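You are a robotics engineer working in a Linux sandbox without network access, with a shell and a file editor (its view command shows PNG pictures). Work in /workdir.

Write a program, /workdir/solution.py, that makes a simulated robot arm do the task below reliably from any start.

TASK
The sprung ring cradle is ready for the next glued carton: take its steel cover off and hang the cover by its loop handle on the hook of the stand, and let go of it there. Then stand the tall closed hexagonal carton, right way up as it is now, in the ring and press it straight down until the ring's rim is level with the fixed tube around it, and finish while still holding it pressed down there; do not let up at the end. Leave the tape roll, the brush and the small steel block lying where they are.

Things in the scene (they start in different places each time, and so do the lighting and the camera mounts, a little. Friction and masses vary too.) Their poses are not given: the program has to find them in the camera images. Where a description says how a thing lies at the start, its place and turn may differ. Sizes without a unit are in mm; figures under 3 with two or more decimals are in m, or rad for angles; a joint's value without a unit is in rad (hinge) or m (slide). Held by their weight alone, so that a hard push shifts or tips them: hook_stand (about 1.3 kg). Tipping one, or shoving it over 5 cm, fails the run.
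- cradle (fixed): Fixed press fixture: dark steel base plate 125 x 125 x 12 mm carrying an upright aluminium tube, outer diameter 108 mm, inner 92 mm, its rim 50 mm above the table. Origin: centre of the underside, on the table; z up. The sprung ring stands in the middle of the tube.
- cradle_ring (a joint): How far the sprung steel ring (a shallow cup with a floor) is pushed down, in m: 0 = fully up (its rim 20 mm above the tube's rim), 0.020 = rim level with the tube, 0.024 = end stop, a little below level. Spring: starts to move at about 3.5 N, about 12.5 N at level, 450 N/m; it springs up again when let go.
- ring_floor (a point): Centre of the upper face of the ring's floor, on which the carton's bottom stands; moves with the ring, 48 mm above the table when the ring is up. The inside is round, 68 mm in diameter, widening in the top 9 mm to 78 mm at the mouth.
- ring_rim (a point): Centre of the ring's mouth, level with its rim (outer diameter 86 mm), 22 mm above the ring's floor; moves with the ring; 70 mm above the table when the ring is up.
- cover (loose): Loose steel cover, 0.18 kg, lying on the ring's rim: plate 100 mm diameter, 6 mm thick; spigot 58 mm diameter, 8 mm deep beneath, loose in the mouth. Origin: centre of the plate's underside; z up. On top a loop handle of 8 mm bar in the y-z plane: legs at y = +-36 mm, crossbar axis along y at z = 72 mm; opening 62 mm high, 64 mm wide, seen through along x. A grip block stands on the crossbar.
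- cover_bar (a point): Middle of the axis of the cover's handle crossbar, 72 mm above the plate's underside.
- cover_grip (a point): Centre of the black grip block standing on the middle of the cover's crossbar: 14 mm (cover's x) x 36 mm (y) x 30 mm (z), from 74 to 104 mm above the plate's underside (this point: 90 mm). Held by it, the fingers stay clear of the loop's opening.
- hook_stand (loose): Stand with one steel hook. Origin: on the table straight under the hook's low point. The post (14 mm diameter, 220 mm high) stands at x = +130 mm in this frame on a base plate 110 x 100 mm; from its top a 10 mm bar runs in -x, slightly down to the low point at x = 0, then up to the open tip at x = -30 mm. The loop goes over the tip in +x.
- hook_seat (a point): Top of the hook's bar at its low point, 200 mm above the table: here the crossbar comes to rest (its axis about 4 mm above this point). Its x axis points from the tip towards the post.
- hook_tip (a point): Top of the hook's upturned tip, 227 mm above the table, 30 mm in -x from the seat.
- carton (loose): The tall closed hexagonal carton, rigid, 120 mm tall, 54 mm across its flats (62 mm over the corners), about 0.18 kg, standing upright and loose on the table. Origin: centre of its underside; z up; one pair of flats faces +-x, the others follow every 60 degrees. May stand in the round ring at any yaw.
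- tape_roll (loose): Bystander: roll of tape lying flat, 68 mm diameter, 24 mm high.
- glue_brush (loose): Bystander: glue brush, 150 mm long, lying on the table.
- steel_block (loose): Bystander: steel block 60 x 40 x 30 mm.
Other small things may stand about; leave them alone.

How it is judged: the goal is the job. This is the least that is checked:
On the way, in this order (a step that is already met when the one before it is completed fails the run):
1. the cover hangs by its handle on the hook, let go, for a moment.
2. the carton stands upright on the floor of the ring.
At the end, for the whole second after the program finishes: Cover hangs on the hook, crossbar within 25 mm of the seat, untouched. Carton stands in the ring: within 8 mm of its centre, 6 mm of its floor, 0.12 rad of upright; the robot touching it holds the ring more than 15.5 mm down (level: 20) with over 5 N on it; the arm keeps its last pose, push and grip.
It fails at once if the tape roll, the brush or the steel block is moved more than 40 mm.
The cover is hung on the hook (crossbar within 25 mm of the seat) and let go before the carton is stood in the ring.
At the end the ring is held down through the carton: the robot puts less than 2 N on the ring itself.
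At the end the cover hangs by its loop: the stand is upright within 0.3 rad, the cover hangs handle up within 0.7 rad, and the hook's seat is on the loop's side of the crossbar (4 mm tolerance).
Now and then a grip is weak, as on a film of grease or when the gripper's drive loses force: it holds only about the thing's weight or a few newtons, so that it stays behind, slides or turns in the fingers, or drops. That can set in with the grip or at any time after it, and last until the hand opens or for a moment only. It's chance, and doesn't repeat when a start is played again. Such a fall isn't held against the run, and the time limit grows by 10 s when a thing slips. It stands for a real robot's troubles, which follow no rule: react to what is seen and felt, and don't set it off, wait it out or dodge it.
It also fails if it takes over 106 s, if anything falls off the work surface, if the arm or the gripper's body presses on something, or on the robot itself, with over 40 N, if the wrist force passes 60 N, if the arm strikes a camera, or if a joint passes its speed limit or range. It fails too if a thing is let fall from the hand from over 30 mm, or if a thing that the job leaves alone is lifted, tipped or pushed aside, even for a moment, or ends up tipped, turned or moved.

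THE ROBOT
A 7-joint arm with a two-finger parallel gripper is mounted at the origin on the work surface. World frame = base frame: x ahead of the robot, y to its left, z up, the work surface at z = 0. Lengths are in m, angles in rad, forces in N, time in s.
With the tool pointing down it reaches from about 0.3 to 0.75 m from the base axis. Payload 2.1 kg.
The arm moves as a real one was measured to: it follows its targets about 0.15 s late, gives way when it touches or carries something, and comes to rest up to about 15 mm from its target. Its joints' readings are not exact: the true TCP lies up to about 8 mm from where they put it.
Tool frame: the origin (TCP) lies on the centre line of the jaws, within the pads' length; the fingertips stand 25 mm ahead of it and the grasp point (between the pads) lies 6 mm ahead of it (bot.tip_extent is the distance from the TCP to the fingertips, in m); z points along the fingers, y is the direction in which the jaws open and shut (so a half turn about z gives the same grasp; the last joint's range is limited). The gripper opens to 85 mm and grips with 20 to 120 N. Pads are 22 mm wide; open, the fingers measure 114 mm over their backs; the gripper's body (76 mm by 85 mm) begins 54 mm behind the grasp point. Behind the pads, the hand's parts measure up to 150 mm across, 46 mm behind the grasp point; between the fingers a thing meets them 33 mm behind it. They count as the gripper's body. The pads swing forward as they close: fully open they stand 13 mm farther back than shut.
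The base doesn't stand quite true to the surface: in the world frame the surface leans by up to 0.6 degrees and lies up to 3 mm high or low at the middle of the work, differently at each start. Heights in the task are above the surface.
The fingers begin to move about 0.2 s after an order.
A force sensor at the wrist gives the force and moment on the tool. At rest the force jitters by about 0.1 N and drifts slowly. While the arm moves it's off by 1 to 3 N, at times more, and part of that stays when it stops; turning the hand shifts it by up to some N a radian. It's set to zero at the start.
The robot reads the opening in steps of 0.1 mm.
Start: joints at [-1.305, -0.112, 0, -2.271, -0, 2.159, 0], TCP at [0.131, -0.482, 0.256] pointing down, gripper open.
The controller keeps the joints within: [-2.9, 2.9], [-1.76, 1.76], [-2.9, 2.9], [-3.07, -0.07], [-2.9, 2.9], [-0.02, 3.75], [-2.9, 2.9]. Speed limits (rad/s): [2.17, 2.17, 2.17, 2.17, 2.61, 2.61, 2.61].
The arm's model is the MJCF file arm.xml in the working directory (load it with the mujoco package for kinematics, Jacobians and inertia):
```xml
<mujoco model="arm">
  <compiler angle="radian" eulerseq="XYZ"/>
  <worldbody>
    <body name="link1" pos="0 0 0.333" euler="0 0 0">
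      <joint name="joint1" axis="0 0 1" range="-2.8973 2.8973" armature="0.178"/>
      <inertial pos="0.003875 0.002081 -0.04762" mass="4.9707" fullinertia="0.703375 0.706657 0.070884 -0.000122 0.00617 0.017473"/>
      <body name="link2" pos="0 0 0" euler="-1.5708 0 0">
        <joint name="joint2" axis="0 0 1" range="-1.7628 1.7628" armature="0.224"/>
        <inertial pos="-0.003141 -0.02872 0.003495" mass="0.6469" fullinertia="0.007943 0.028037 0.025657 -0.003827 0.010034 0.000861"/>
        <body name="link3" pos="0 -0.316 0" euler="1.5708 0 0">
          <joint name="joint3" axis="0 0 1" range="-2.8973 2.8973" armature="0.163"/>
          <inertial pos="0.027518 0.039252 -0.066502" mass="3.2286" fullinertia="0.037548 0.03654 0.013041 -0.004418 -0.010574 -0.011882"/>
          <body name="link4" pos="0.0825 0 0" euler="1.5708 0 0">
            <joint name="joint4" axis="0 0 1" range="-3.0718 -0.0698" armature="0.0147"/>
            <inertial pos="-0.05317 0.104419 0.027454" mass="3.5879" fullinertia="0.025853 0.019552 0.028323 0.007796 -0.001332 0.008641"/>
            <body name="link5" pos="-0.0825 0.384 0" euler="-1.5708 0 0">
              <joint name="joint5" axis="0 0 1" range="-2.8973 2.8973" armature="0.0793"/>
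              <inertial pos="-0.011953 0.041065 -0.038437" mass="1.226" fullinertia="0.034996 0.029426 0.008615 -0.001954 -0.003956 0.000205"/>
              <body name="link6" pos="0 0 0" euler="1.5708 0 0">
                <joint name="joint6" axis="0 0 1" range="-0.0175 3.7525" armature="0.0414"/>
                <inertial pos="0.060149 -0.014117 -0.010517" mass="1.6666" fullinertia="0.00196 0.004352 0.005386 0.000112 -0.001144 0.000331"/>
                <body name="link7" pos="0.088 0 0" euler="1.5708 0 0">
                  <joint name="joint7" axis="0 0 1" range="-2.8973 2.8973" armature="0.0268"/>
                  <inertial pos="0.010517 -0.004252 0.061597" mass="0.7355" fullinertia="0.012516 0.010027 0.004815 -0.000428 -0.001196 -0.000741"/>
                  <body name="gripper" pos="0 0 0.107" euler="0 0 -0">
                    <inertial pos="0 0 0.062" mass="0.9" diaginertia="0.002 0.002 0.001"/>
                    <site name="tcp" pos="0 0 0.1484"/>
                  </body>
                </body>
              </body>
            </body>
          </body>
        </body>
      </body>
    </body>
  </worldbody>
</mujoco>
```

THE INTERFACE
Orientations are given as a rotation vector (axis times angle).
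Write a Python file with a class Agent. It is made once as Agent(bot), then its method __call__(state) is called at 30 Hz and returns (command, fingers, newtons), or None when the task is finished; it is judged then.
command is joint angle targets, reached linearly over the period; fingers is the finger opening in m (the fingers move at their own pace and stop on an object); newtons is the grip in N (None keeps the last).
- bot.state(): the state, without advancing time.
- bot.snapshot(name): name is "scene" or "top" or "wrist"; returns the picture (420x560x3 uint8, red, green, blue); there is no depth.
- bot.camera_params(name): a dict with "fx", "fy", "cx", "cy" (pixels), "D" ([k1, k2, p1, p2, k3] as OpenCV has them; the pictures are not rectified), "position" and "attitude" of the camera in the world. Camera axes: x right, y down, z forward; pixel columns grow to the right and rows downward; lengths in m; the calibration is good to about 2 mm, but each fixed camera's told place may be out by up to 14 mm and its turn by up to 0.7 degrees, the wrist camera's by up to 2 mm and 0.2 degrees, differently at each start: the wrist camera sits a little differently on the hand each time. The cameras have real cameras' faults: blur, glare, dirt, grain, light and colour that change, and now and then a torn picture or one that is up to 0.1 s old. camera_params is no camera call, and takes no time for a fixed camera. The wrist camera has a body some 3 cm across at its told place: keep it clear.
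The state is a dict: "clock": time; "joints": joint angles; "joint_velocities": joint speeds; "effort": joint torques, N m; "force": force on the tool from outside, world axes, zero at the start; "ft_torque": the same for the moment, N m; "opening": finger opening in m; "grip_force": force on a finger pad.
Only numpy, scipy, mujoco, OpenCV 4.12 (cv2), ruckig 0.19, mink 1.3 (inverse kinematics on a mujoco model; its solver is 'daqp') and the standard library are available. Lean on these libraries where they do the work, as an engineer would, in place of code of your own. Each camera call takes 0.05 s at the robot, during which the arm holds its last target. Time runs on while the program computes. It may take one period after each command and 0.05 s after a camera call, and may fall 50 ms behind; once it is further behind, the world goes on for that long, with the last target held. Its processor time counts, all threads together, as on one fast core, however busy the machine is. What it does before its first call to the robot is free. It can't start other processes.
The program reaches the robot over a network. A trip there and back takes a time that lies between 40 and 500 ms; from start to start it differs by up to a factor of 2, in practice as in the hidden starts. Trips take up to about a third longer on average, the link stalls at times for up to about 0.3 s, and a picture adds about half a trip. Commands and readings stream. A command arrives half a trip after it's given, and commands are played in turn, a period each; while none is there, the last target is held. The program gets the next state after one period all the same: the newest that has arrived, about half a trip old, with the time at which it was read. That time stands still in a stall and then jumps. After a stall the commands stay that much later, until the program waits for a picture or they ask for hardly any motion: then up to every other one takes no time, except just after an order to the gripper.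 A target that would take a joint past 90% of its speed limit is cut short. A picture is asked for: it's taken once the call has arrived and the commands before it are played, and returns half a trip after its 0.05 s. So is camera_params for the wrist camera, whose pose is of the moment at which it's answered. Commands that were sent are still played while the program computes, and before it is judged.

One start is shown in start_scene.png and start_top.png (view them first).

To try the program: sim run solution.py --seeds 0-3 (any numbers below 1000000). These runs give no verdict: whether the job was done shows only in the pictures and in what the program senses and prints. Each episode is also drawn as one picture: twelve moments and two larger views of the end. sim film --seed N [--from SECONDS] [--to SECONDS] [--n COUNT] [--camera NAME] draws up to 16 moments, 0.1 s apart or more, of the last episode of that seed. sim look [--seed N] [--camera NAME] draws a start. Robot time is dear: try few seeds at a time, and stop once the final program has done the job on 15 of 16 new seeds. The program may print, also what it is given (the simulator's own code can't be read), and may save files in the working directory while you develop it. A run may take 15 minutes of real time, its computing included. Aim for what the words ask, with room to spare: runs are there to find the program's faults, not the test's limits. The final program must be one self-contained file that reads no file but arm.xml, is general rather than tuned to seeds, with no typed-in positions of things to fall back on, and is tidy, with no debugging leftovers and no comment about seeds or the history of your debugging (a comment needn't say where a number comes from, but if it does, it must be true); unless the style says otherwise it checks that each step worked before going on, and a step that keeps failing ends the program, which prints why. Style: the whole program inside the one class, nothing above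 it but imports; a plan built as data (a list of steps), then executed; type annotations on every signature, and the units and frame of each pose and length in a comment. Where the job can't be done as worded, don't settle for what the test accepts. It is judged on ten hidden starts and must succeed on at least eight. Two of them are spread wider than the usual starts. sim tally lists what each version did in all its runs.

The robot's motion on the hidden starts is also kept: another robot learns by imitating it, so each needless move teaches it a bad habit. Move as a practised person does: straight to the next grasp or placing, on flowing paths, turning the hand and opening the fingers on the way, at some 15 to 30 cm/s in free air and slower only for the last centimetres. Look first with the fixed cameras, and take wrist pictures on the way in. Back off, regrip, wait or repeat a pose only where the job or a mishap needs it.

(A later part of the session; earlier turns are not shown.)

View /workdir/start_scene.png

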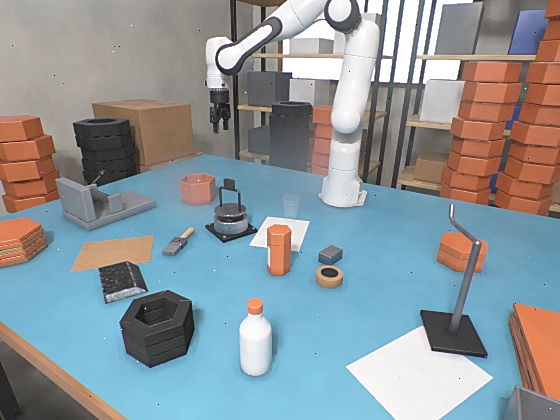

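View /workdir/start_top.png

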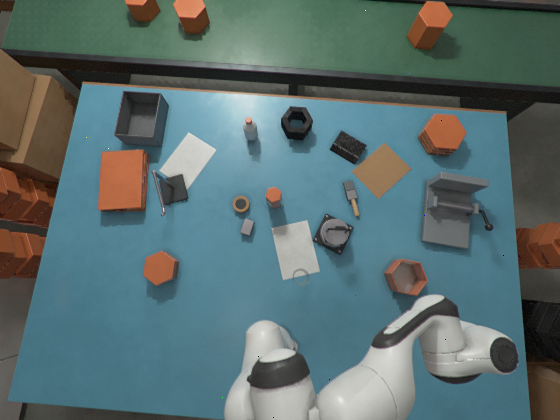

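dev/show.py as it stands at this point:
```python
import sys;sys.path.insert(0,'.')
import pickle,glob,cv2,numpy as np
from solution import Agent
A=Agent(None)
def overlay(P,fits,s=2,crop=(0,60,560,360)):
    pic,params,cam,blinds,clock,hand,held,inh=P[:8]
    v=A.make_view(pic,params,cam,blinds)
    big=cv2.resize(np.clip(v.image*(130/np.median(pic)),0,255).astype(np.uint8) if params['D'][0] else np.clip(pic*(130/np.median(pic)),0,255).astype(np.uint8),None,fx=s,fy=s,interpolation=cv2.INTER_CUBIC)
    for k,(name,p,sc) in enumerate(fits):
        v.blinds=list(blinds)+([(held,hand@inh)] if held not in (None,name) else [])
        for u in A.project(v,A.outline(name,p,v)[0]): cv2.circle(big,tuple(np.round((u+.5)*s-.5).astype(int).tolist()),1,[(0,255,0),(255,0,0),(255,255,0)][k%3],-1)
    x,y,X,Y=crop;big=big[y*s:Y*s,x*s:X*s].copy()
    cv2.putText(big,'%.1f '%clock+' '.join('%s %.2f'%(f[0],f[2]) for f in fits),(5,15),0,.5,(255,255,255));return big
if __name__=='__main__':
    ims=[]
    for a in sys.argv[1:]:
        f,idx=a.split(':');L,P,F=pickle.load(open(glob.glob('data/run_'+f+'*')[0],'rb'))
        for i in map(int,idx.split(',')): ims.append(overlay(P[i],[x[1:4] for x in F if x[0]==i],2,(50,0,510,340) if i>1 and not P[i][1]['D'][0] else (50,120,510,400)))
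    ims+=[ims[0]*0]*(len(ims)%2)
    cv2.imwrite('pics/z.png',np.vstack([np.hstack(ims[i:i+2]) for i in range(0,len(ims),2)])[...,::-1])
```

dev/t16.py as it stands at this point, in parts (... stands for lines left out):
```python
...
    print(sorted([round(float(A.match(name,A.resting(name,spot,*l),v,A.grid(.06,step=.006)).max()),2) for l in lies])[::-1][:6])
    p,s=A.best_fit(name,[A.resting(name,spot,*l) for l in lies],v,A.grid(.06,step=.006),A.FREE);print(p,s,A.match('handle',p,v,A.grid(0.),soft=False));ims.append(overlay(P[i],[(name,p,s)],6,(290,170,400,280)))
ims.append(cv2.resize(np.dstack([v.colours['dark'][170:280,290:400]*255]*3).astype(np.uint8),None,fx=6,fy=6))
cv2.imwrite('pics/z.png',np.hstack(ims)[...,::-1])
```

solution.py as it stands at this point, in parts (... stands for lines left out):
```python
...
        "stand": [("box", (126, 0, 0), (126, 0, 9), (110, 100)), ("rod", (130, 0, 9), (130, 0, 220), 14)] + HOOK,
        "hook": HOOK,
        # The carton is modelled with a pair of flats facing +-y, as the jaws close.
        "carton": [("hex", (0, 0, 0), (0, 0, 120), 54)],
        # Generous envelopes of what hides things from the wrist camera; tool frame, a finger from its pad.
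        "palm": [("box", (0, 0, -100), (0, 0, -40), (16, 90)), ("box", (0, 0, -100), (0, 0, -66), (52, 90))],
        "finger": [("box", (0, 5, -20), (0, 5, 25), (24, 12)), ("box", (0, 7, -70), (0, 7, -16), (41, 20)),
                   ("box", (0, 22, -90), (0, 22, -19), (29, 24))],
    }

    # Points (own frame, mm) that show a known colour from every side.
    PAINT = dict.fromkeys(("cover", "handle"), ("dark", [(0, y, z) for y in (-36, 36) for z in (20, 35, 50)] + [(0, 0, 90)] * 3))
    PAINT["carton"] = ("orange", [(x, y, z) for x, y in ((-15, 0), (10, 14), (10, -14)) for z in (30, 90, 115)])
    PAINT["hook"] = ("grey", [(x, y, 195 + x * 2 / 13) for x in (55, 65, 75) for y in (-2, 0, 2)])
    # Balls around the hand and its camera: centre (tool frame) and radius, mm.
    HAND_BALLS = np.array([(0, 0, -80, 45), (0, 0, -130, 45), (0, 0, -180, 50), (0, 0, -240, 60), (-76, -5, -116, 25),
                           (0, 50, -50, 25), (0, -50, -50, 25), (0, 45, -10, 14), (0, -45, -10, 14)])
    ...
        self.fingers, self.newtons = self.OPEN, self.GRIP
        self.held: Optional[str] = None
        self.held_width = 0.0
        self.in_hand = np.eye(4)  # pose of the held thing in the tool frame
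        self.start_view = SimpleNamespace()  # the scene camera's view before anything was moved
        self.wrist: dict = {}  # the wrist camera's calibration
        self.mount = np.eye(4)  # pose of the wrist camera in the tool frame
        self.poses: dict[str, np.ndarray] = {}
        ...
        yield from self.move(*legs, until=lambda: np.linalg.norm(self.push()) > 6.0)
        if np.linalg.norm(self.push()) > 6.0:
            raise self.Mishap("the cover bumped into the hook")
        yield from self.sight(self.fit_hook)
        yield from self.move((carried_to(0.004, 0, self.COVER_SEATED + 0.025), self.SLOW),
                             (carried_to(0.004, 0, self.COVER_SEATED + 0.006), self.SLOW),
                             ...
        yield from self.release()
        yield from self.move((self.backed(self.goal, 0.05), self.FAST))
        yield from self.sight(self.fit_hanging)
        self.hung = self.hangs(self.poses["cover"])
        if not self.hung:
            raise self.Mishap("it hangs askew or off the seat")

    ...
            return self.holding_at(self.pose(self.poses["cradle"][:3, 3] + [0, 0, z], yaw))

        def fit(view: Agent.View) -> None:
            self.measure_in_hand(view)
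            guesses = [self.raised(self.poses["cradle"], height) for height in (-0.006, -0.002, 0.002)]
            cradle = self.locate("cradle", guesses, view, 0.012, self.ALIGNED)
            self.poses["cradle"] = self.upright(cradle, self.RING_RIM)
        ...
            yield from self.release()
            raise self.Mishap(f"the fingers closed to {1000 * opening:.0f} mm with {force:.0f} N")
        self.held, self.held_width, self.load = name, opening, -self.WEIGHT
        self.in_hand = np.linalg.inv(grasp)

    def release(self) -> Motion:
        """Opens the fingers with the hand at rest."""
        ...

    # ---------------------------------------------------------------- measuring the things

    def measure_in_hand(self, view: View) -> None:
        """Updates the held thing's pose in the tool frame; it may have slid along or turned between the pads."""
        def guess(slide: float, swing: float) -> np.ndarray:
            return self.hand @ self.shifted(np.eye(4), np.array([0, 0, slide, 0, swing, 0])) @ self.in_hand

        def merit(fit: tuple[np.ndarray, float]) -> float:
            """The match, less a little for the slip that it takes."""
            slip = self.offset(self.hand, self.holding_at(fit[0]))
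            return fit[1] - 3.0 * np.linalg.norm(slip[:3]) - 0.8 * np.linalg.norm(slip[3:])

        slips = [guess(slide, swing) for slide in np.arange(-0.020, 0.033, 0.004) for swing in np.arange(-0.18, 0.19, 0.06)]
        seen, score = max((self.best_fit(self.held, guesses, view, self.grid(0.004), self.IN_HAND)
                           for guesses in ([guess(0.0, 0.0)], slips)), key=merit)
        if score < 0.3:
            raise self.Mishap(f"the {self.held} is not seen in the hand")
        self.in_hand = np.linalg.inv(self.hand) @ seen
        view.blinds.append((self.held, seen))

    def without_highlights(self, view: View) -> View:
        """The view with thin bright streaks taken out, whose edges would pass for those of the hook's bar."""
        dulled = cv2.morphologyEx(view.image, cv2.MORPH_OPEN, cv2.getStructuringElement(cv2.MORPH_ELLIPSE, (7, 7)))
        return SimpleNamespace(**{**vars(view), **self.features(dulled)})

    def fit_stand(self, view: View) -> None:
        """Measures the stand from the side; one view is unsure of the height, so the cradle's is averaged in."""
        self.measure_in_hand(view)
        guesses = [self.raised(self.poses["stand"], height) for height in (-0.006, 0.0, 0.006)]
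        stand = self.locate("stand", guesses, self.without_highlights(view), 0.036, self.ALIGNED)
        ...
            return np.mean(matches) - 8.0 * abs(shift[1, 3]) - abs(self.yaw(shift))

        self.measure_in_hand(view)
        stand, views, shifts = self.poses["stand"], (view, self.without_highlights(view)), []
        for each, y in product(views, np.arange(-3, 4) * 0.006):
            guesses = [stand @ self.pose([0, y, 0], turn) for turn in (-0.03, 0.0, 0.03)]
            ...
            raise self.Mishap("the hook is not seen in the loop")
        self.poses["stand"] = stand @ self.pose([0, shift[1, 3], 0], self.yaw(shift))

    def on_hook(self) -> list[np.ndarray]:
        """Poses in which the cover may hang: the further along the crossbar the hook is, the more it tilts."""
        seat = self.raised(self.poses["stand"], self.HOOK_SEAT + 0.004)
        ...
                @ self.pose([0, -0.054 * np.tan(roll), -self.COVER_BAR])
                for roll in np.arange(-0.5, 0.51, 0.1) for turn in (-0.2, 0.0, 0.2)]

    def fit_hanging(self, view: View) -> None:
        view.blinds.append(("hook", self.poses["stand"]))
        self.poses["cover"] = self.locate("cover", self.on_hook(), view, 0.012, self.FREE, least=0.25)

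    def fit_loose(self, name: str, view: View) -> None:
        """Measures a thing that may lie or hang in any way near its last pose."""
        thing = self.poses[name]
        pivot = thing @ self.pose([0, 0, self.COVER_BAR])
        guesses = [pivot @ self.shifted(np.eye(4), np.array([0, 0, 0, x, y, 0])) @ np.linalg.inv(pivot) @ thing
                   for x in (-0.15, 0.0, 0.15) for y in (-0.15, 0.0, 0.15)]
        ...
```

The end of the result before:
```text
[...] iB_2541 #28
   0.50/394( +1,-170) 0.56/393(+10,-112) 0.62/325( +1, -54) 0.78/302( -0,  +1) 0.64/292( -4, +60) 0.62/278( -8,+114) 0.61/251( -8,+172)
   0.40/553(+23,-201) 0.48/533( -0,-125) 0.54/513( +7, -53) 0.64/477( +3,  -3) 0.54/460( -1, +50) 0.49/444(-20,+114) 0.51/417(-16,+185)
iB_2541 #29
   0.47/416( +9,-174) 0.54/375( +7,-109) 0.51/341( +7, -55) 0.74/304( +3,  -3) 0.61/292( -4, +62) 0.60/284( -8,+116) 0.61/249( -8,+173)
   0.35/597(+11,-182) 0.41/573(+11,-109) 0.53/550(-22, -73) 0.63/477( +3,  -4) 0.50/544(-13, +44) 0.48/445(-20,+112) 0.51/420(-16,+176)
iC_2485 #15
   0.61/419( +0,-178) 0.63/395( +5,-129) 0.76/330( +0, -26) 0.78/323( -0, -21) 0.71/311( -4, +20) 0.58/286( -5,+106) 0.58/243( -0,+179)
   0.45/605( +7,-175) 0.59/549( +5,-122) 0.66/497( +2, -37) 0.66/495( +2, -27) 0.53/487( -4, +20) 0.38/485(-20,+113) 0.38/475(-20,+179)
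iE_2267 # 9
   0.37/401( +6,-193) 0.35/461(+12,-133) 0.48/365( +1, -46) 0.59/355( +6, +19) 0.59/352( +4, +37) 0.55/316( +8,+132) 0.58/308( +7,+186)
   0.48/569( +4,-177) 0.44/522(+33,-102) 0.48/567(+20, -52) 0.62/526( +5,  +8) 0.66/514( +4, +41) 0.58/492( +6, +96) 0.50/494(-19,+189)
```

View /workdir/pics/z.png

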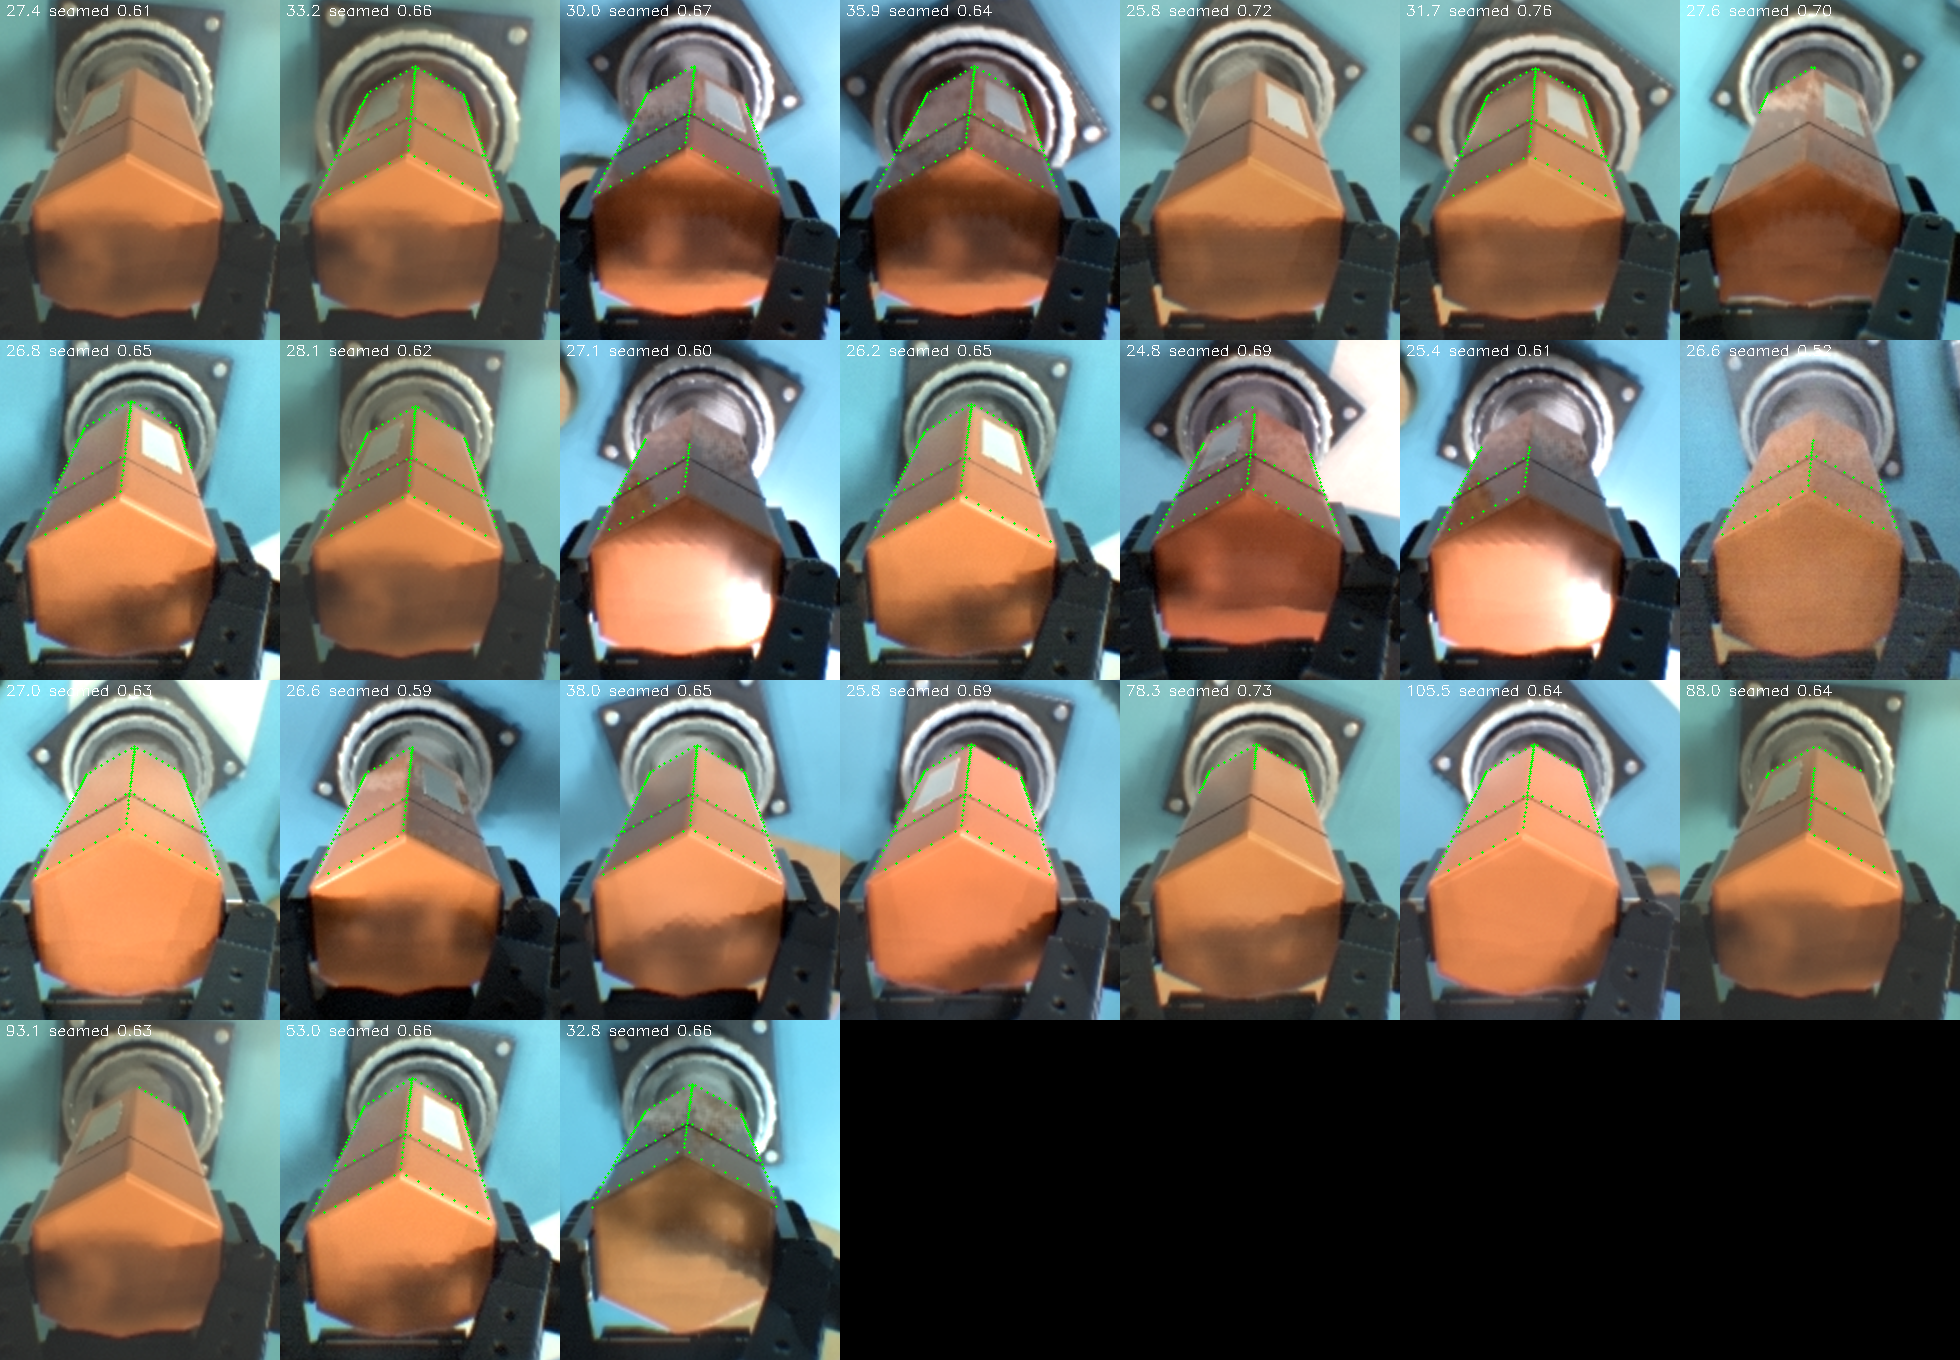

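```bash
cd /workdir && python - <<'E'
exec(open('dev/ed.py').read())
rep('''        "carton": [("hex", (0, 0, 0), (0, 0, 120), 54)],
''','''        "carton": [("hex", (0, 0, 0), (0, 0, 120), 54)],
        "carton with seam": [("hex", (0, 0, 0), (0, 0, 88), 54), ("hex", (0, 0, 88), (0, 0, 120), 54)],
''')
between('    # Points (own frame, mm) that show','    # Balls around','''    # A colour, and points (own frame, mm) that show it from every side.
    DARK = ("dark", [(0, y, z) for y in (-36, 36) for z in (20, 35, 50)] + [(0, 0, 90)] * 3)
    ORANGE = ("orange", [(x, y, z) for x, y in ((-15, 0), (10, 14), (10, -14)) for z in (30, 90, 115)])
    GREY = ("grey", [(x, y, 195 + x * 2 / 13) for x in (55, 65, 75) for y in (-2, 0, 2)])
    PAINT = {"cover": DARK, "handle": DARK, "carton": ORANGE, "carton with seam": ORANGE, "hook": GREY}
''')
rep('''        self.in_hand = np.eye(4)  # pose of the held thing in the tool frame
''','''        self.in_hand = np.eye(4)  # pose of the held thing in the tool frame
        self.as_gripped = np.eye(4)  # the same when the fingers closed
''')
rep("        self.in_hand = np.linalg.inv(grasp)\n","        self.in_hand = self.as_gripped = np.linalg.inv(grasp)\n")
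between('    def measure_in_hand(self','    def without_highlights','''    def measure_in_hand(self, view: View) -> None:
        """Updates the held thing's pose in the tool frame; it may have slid along or turned between the pads."""
        def guess(slide: float, swing: float) -> np.ndarray:
            return self.hand @ self.shifted(np.eye(4), np.array([0, 0, slide, 0, swing, 0])) @ self.as_gripped

        def merit(fit: tuple[np.ndarray, float]) -> float:
            """The match, less a little for the slip that it takes."""
            slip = self.offset(self.hand, fit[0] @ np.linalg.inv(self.as_gripped))
            return fit[1] - 3.0 * np.linalg.norm(slip[:3]) - 0.8 * np.linalg.norm(slip[3:])

        # From this close the lid's seam shows, and would otherwise pass for the carton's lower edge.
        shape = "carton with seam" if self.held == "carton" else self.held
        slips = [[guess(slide, swing) for slide in np.arange(-5, 9) * 0.004] for swing in np.arange(-3, 4) * 0.06]
        seen, score = max((self.best_fit(shape, guesses, view, self.grid(0.004), self.IN_HAND, keep=1)
                           for guesses in ([guess(0.0, 0.0)], *slips)), key=merit)
        if score < 0.3:
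            raise self.Mishap(f"the {self.held} is not seen in the hand")
        self.in_hand = np.linalg.inv(self.hand) @ seen
        view.blinds.append((self.held, seen))

''')
rep('''        self.measure_in_hand(view)
        stand, views, shifts =''','''        stand, views, shifts =''')
rep('''    def on_hook(self)''','''    def fit_threaded(self, view: View) -> None:
        """Measures the held cover and the hook in its loop."""
        self.measure_in_hand(view)
        self.fit_hook(view)

    def on_hook(self)''')
rep("self.sight(self.fit_hook)","self.sight(self.fit_threaded)")
between('    def fit_hanging(self','    def fit_loose','''    def fit_hanging(self, view: View) -> None:
        """Measures the hanging cover and the hook in its loop."""
        view.blinds.append(("hook", self.poses["stand"]))
        self.poses["cover"] = self.locate("cover", self.on_hook(), view, 0.012, self.FREE, least=0.25)
        view.blinds.append(("cover", self.poses["cover"]))
        self.fit_hook(view)

''')
rep('''        self.hung = self.hangs(self.poses["cover"])
''','''        # A cover hung off-centre swings through level, and may then slide into the loop's corner.
        self.hung = self.hangs(self.poses["cover"]) and abs(self.crossbar(self.poses["cover"])[1]) < 0.006
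''')
save()
E
cat > dev/t24.py <<'E'
import sys,time;sys.path.insert(0,'dev');sys.path.insert(0,'.')
from show import *
np.set_printoptions(precision=0,suppress=True,linewidth=200,sign='+')
ims=[]
for f in sorted(glob.glob('data/run_[c-z]*')):
    L,P,F=pickle.load(open(f,'rb'))
    for i,p in enumerate(P):
        if len(p)<9: continue
        if p[6] and not ('iE' in f and i>9):
            out=f[9:16]+' #%2d %6s'%(i,p[6]);A.hand,A.held=p[5:7]
            for sl,sw in ((0,0),(-.012,0),(0,.12),(-.008,-.12)):
                A.as_gripped=A.shifted(np.eye(4),np.array([0,0,sl,0,sw,0]))@p[7];t=time.process_time()
                try: A.measure_in_hand(A.make_view(*p[:4]));out+=' '+str(A.offset(np.eye(4),A.in_hand@np.linalg.inv(p[7]))[[0,1,2,4]]*1e3)
                except A.Mishap: out+=' fail'
            print(out,'%.2f'%(time.process_time()-t))
        elif i>1 and P[i-1][6]=='cover' and p[3] and p[5][2,3]>.26 and 'run_c' not in f and np.linalg.norm((p[5]-p[8]['stand'])[:2,3])<.03:
            A.hand,A.held=p[5:7];A.poses=dict(p[8])
            try: A.fit_hanging(A.make_view(*p[:4]))
            except A.Mishap as e: print(e)
            print('      HANG',f[9:16],i,A.crossbar(A.poses['cover'])*1e3,'tilt %.2f'%np.arccos(A.poses['cover'][2,2]))
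            ims.append(overlay(p,[('hook',A.poses['stand'],0),('cover',A.poses['cover'],0)],3,(230,160,330,330)))
ims+=[ims[0]*0]*(-len(ims)%6)
cv2.imwrite('pics/z.png',np.vstack([np.hstack(ims[i:i+6]) for i in range(0,len(ims),6)])[...,::-1])
E
python dev/t24.py
```

View /workdir/pics/z.png

```text
c_2481_ # 3  cover [-3. +0. +1. +5.] [-3. +0. +1. +5.] [ -3.  +0.  -0. +17.] [-1. +0. +3. -8.] 0.16
c_2481_ # 4  cover [-2. +0. -1. +6.] [ -2.  +0.  +1. +13.] [ -2.  +0.  +1. +13.] [-2. +0. -1. +5.] 0.17
c_2481_ # 7 carton [+2. +1. +1. -8.] [+2. +1. +1. -8.] [+2. +1. +1. -8.] [ +3.  +1.  +4. -20.] 0.21
c_2485_ # 3  cover [-5. +2. -1. +5.] [-5. +2. -1. +4.] [-5. +2. -1. +5.] [ -1.  +2.  +6. -47.] 0.16
c_2485_ # 4  cover [-1. -1. +1. +2.] [-1. -1. +1. +2.] [-1. -1. +1. +2.] [ +2.  -1.  +5. -24.] 0.21
c_2485_ # 5  cover [-1. -1. +1. +7.] [-1. -1. +1. +7.] [-1. -1. +1. +7.] [ +2.  -1.  +5. -20.] 0.26
c_2485_ # 8 carton [ -0.  +2.  +0. -10.] [ -0.  +2.  +0. -10.] [ -0.  +2.  +0. -10.] [ -0.  +2.  +0. -11.] 0.18
c_2541_ # 3  cover [-3. +0. -1. +7.] [-3. +0. -1. +7.] [-3. +0. -1. +7.] [-2. +0. +1. -4.] 0.15
c_2541_ # 4  cover [+0. -0. -2. -4.] [-1. +0. -4. +5.] [-1. +0. -4. +5.] [-1. +0. -4. +5.] 0.15
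c_2541_ # 7 carton [+0. -0. +0. -0.] [+0. -0. +0. -0.] [+0. -0. +0. -0.] [+0. -0. +0. +0.] 0.18
c_2556_ # 3  cover [ -4.  +1.  +1. +32.] [ -4.  +1.  +1. +32.] [ -6.  +1.  -2. +49.] [ -4.  +1.  +1. +30.] 0.23
c_2556_ # 4  cover [-2. +0. -5. +6.] [-2. +0. -5. +6.] [ -3.  +0.  -6. +13.] [ +1.  +0.  -2. -20.] 0.15
c_2556_ # 7 carton [ -0.  +1.  +0. +10.] [+1. +1. +4. +4.] [+1. +1. +4. +4.] [ -0.  +1.  +0. +19.] 0.25
d_2485_ # 3  cover [-3. +3. -0. -6.] [-3. +3. -0. -6.] [-3. +3. -0. -6.] [-3. +3. -0. -6.] 0.23
d_2485_ # 4  cover [-0. -0. -0. -0.] [ +1.  -0.  +2. -11.] [ -3.  +0.  -5. +51.] [ +3.  -0.  +6. -41.] 0.20
      HANG d_2485_ 5 [+3. -1. -0.] tilt 0.00
d_2485_ # 7 carton [ -0.  +2.  -0. -11.] [ -0.  +2.  +0. -23.] [-1. +2. -2. -6.] [ -0.  +2.  -0. -12.] 0.32
d_2522_ # 3  cover [-0. +0. +2. -6.] [-0. +0. +2. -6.] [ -3.  +0.  -1. +21.] [ +2.  +0.  +5. -26.] 0.16
d_2522_ # 4  cover [+0. -0. +0. -2.] [+0. -0. +0. -2.] [ -1.  -0.  -1. +18.] [ +1.  -0.  +2. -15.] 0.14
      HANG d_2522_ 5 [+3. -3. -0.] tilt 0.02
d_2522_ # 7 carton [ -1.  +0.  +1. +14.] [ -0.  +0.  +4. +12.] [ -0.  +0.  +4. +12.] [ -1.  +0.  +1. +14.] 0.28
d_2556_ # 3  cover [ -4.  +1.  -2. +43.] [ -4.  +1.  -2. +43.] [ -5.  +1.  -2. +57.] [ -2.  +1.  +1. +19.] 0.15
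d_2556_ # 4  cover [ +0.  +0.  -0. -16.] [ +0.  +0.  -0. -16.] [ -4.  -1.  -7. +32.] [ +2.  +0.  +2. -34.] 0.27
      HANG d_2556_ 5 [+1. -1. -2.] tilt 0.09
d_2556_ # 7 carton [ -0.  +1.  +0. +10.] [+1. +1. +4. +4.] [+1. +1. +4. +4.] [ -0.  +1.  +0. +19.] 0.31
d_2847_ # 3  cover [-1. +1. +1. -5.] [ +0.  +1.  +3. -15.] [ -5.  +1.  -4. +41.] [ +3.  +1.  +6. -48.] 0.27
d_2847_ # 4  cover [ +2.  -0.  +3. -26.] [+0. -1. +0. -1.] [ -4.  -0.  -5. +44.] [ +2.  -0.  +3. -26.] 0.26
      HANG d_2847_ 5 [+2. -2. +2.] tilt 0.01
d_2847_ # 7 carton [ -1.  -0.  +1. +21.] [ -1.  -0.  +1. +21.] [ -1.  -0.  +1. +21.] [ +0.  -0.  +4. +13.] 0.18
e_2396_ # 3  cover [-2. +0. +0. +8.] [-2. +0. +0. +8.] [-2. +0. +0. +8.] [ +2.  +1.  +7. -29.] 0.15
e_2396_ # 4  cover [-0. -0. -1. +3.] [-0. -0. -1. +3.] [-0. -0. -1. +3.] [ +2.  +0.  +3. -19.] 0.18
      HANG e_2396_ 5 [+1. -0. +1.] tilt 0.03
e_2396_ # 7 carton [-1. +0. +4. +8.] [ -2.  +0.  +1. +19.] [ -3.  +0.  -2. +24.] [ -2.  +0.  +1. +18.] 0.33
e_2490_ # 3  cover [ -4.  +1.  -3. +38.] [ -6.  +1.  -5. +55.] [ -4.  +1.  -3. +44.] [ -5.  +1.  -4. +47.] 0.26
e_2490_ # 4  cover [+0. -0. +1. -1.] [ -1.  -0.  -1. +12.] [ -2.  -0.  -4. +25.] [+0. -0. +1. -2.] 0.22
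      HANG e_2490_ 5 [+5. -0. -3.] tilt 0.00
e_2490_ # 7 carton [+0. +1. +0. +6.] [+3. +1. +7. -6.] [ +1.  +1.  -1. +64.] [+0. +1. +0. +5.] 0.29
e_2837_ # 6  cover [ +1.  +1.  +7. +51.] [  -6.   +1.   -3. +111.] [ -3.  +1.  +0. +87.] [ +1.  +1.  +7. +50.] 0.17
e_2837_ # 7  cover [+1. -0. +1. -6.] [+1. -0. +1. -6.] [+1. -0. +1. -6.] [ +3.  -0.  +4. -23.] 0.17
      HANG e_2837_ 8 [+7. +1. -3.] tilt 0.01
e_2837_ #10 carton [-0. -1. +3. +3.] [-0. -1. +3. +3.] [-0. -1. +3. +3.] [-0. -1. +3. +3.] 0.29
e_2882_ # 3  cover [-4. +1. +0. +7.] [ -5.  +1.  -0. +19.] [ -5.  +1.  -0. +19.] [-4. +1. +0. +7.] 0.28
e_2882_ # 4  cover [+0. -0. +0. -2.] [+0. -0. +0. -2.] [ -3.  -0.  -5. +52.] [ +3.  -0.  +3. -33.] 0.26
      HANG e_2882_ 5 [+3. -3. +2.] tilt 0.03
e_2882_ # 7 carton [-1. +2. +2. -1.] [-1. +2. +2. -1.] [-1. +2. +2. -1.] [-1. +2. +0. +2.] 0.31
iA_2655 # 5  cover [ +1.  -1.  +6. +16.] [ +1.  -1.  +6. +16.] [  -0.   +0.   +7. +125.] [ +2.  -2.  +5. -44.] 0.34
iA_2655 # 8  cover [ -2.  -0.  -3. +23.] [+0. -0. -0. +1.] [ -2.  -0.  -3. +23.] [ +2.  -0.  +2. -14.] 0.27
iA_2655 # 9  cover [ +3.  -0.  +5. -43.] [ -3.  +0.  -4. +46.] [ -3.  -1.  -4. +52.] [ +3.  -0.  +5. -43.] 0.27
      HANG iA_2655 10 [+5. -1. -1.] tilt 0.01
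iA_2655 #14 carton [ -0.  -0.  +2. +22.] [ -0.  -0.  +2. +22.] [ -0.  -0.  +2. +40.] [  +1.   -1.   -2. -180.] 0.32
iA_2655 #17 carton [-0. +1. -0. -6.] [-0. +1. -0. -6.] [ -0.  -0.  -1. +43.] [-0. -0. +3. -3.] 0.26
iA_2783 # 6  cover [ +3.  +2.  +4. +83.] [ +2.  +1.  +4. +87.] [ +2.  +2.  +4. +87.] [ +2.  +2. +13. -59.] 0.27
iA_2783 # 9  cover [ -4.  +1.  +3. +15.] [ -4.  +1.  +3. +15.] [ -4.  +1.  +3. +24.] [ -4.  +1.  +3. +15.] 0.27
iA_2783 #10  cover [-0. -0. -1. +3.] [-0. -0. -1. +3.] [-0. -0. -1. +3.] [ +5.  +0.  +7. -62.] 0.18
      HANG iA_2783 11 [+2. -0. -1.] tilt 0.02
iA_2783 #19 carton [ -3.  +1.  -0. -12.] [ -3.  +1.  -0. -12.] [ -3.  +1.  -0. +23.] [ -3.  +1.  -0. -12.] 0.33
iA_2783 #22 carton [ +1.  +1.  -1. -19.] [ +0.  +1.  +3. -10.] [ +1.  +1.  -1. -19.] [-1. +1. +1. -3.] 0.30
iB_2541 # 3  cover [-2. +1. -0. +2.] [-2. +1. -0. +2.] [-2. +1. -0. +2.] [ +2.  +0.  +5. -32.] 0.26
iB_2541 # 7  cover [-2. +0. +3. -1.] [-2. +0. +3. -1.] [-2. +0. +3. -1.] [-2. +0. +3. -1.] 0.18
iB_2541 #10  cover [ -1.  +1.  +2. -29.] [ -1.  +1.  +2. -29.] [ -1.  +1.  +2. -29.] [ +1.  +0.  +5. -44.] 0.28
iB_2541 #11  cover [-1. -0. -2. +8.] [-1. -0. -2. +8.] [-1. -0. -2. +8.] [-1. -0. -2. +7.] 0.25
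      HANG iB_2541 12 [ -6. -28. -15.] tilt 0.41
iB_2541 #25  cover [-3. +1. -0. +5.] [-2. +1. +2. -7.] [-2. +1. +2. -7.] [-3. +1. -0. +5.] 0.16
      HANG iB_2541 26 [+5. +0. -0.] tilt 0.02
iB_2541 #28 carton [-0. -0. -0. +0.] [-0. -0. -0. +0.] [-0. -0. -0. +0.] [-0. -0. -0. +0.] 0.31
iB_2541 #29 carton [-0. -0. -0. +1.] [-0. -0. -0. +1.] [-0. -0. -0. +1.] [-0. -0. -0. +1.] 0.21
iC_2485 # 3  cover [-3. +3. -0. -5.] [-3. +3. -0. -5.] [-3. +3. -0. -5.] [-3. +3. -0. -5.] 0.25
iC_2485 # 4  cover [-0. -0. -0. +0.] [-0. -0. -0. +0.] [-0. -0. -0. +0.] [ +3.  -0.  +5. -34.] 0.18
      HANG iC_2485 5 [ -0. +28. -14.] tilt 0.42
iC_2485 # 8  cover [-3. +1. +1. -4.] [ -2.  +1.  +3. -16.] [ -2.  +1.  +3. -16.] [ +0.  +1.  +6. -37.] 0.18
      HANG iC_2485 9 [+4. -2. -2.] tilt 0.01
iC_2485 #15 carton [ -0.  +2.  +2. -37.] [ -1.  +2.  +0. -23.] [ -0.  +2.  +2. -37.] [ -0.  +2.  +2. -41.] 0.22
iD_2267 # 6  cover [ +1.  +0.  -0. -41.] [ +1.  +0.  -0. -41.] [ +1.  +0.  -0. -41.] [ +0.  -0.  -2. -50.] 0.24
iD_2267 # 9  cover [ -0.  +1.  -1. +12.] [+1. +1. +1. +1.] [ -3.  +1.  -5. +42.] [ +0.  +1.  -1. +11.] 0.21
iD_2267 #10  cover [-0. +0. -1. +1.] [-0. +0. -1. +1.] [ -3.  +0.  -5. +35.] [ +2.  +0.  +2. -20.] 0.21
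iD_2267 #11  cover [ +0.  +0.  +0. -13.] [ +0.  +0.  +0. -13.] [ +0.  +0.  +0. -13.] [ +5.  -0.  +7. -74.] 0.16
iD_2267 #12  cover [ -0.  +0.  -0. +10.] [ -0.  +0.  -0. +10.] [ -2.  +0.  -2. +29.] [+1. +0. +2. -1.] 0.16
iD_2267 #13  cover [ +1.  -0.  +1. -16.] [ +1.  -0.  +1. -16.] [ -3.  +0.  -4. +28.] [ +2.  -0.  +3. -37.] 0.17
iD_2267 #14  cover [ +0.  +0.  +0. +11.] [ +0.  +0.  +0. +11.] [ -1.  +0.  -1. +28.] [ +3.  -0.  +5. -41.] 0.25
iE_2267 # 3  cover [ -0.  +2.  -0. +10.] [ -0.  +2.  -0. +10.] [ -0.  +2.  -0. +10.] [ -0.  +2.  -0. +11.] 0.15
iE_2267 # 4  cover [ -1.  -0.  -1. -10.] [-2. -0. -3. +0.] [ -3.  -0.  -4. +10.] [ +1.  -1.  +2. -36.] 0.25
      HANG iE_2267 5 [ +5. +11.  +1.] tilt 0.04
iE_2267 # 9 carton [ -5.  +1.  +4. +41.] [ -5.  +1.  +4. +43.] [ -5.  +1.  +4. +41.] [-4. +1. +5. +7.] 0.27
```

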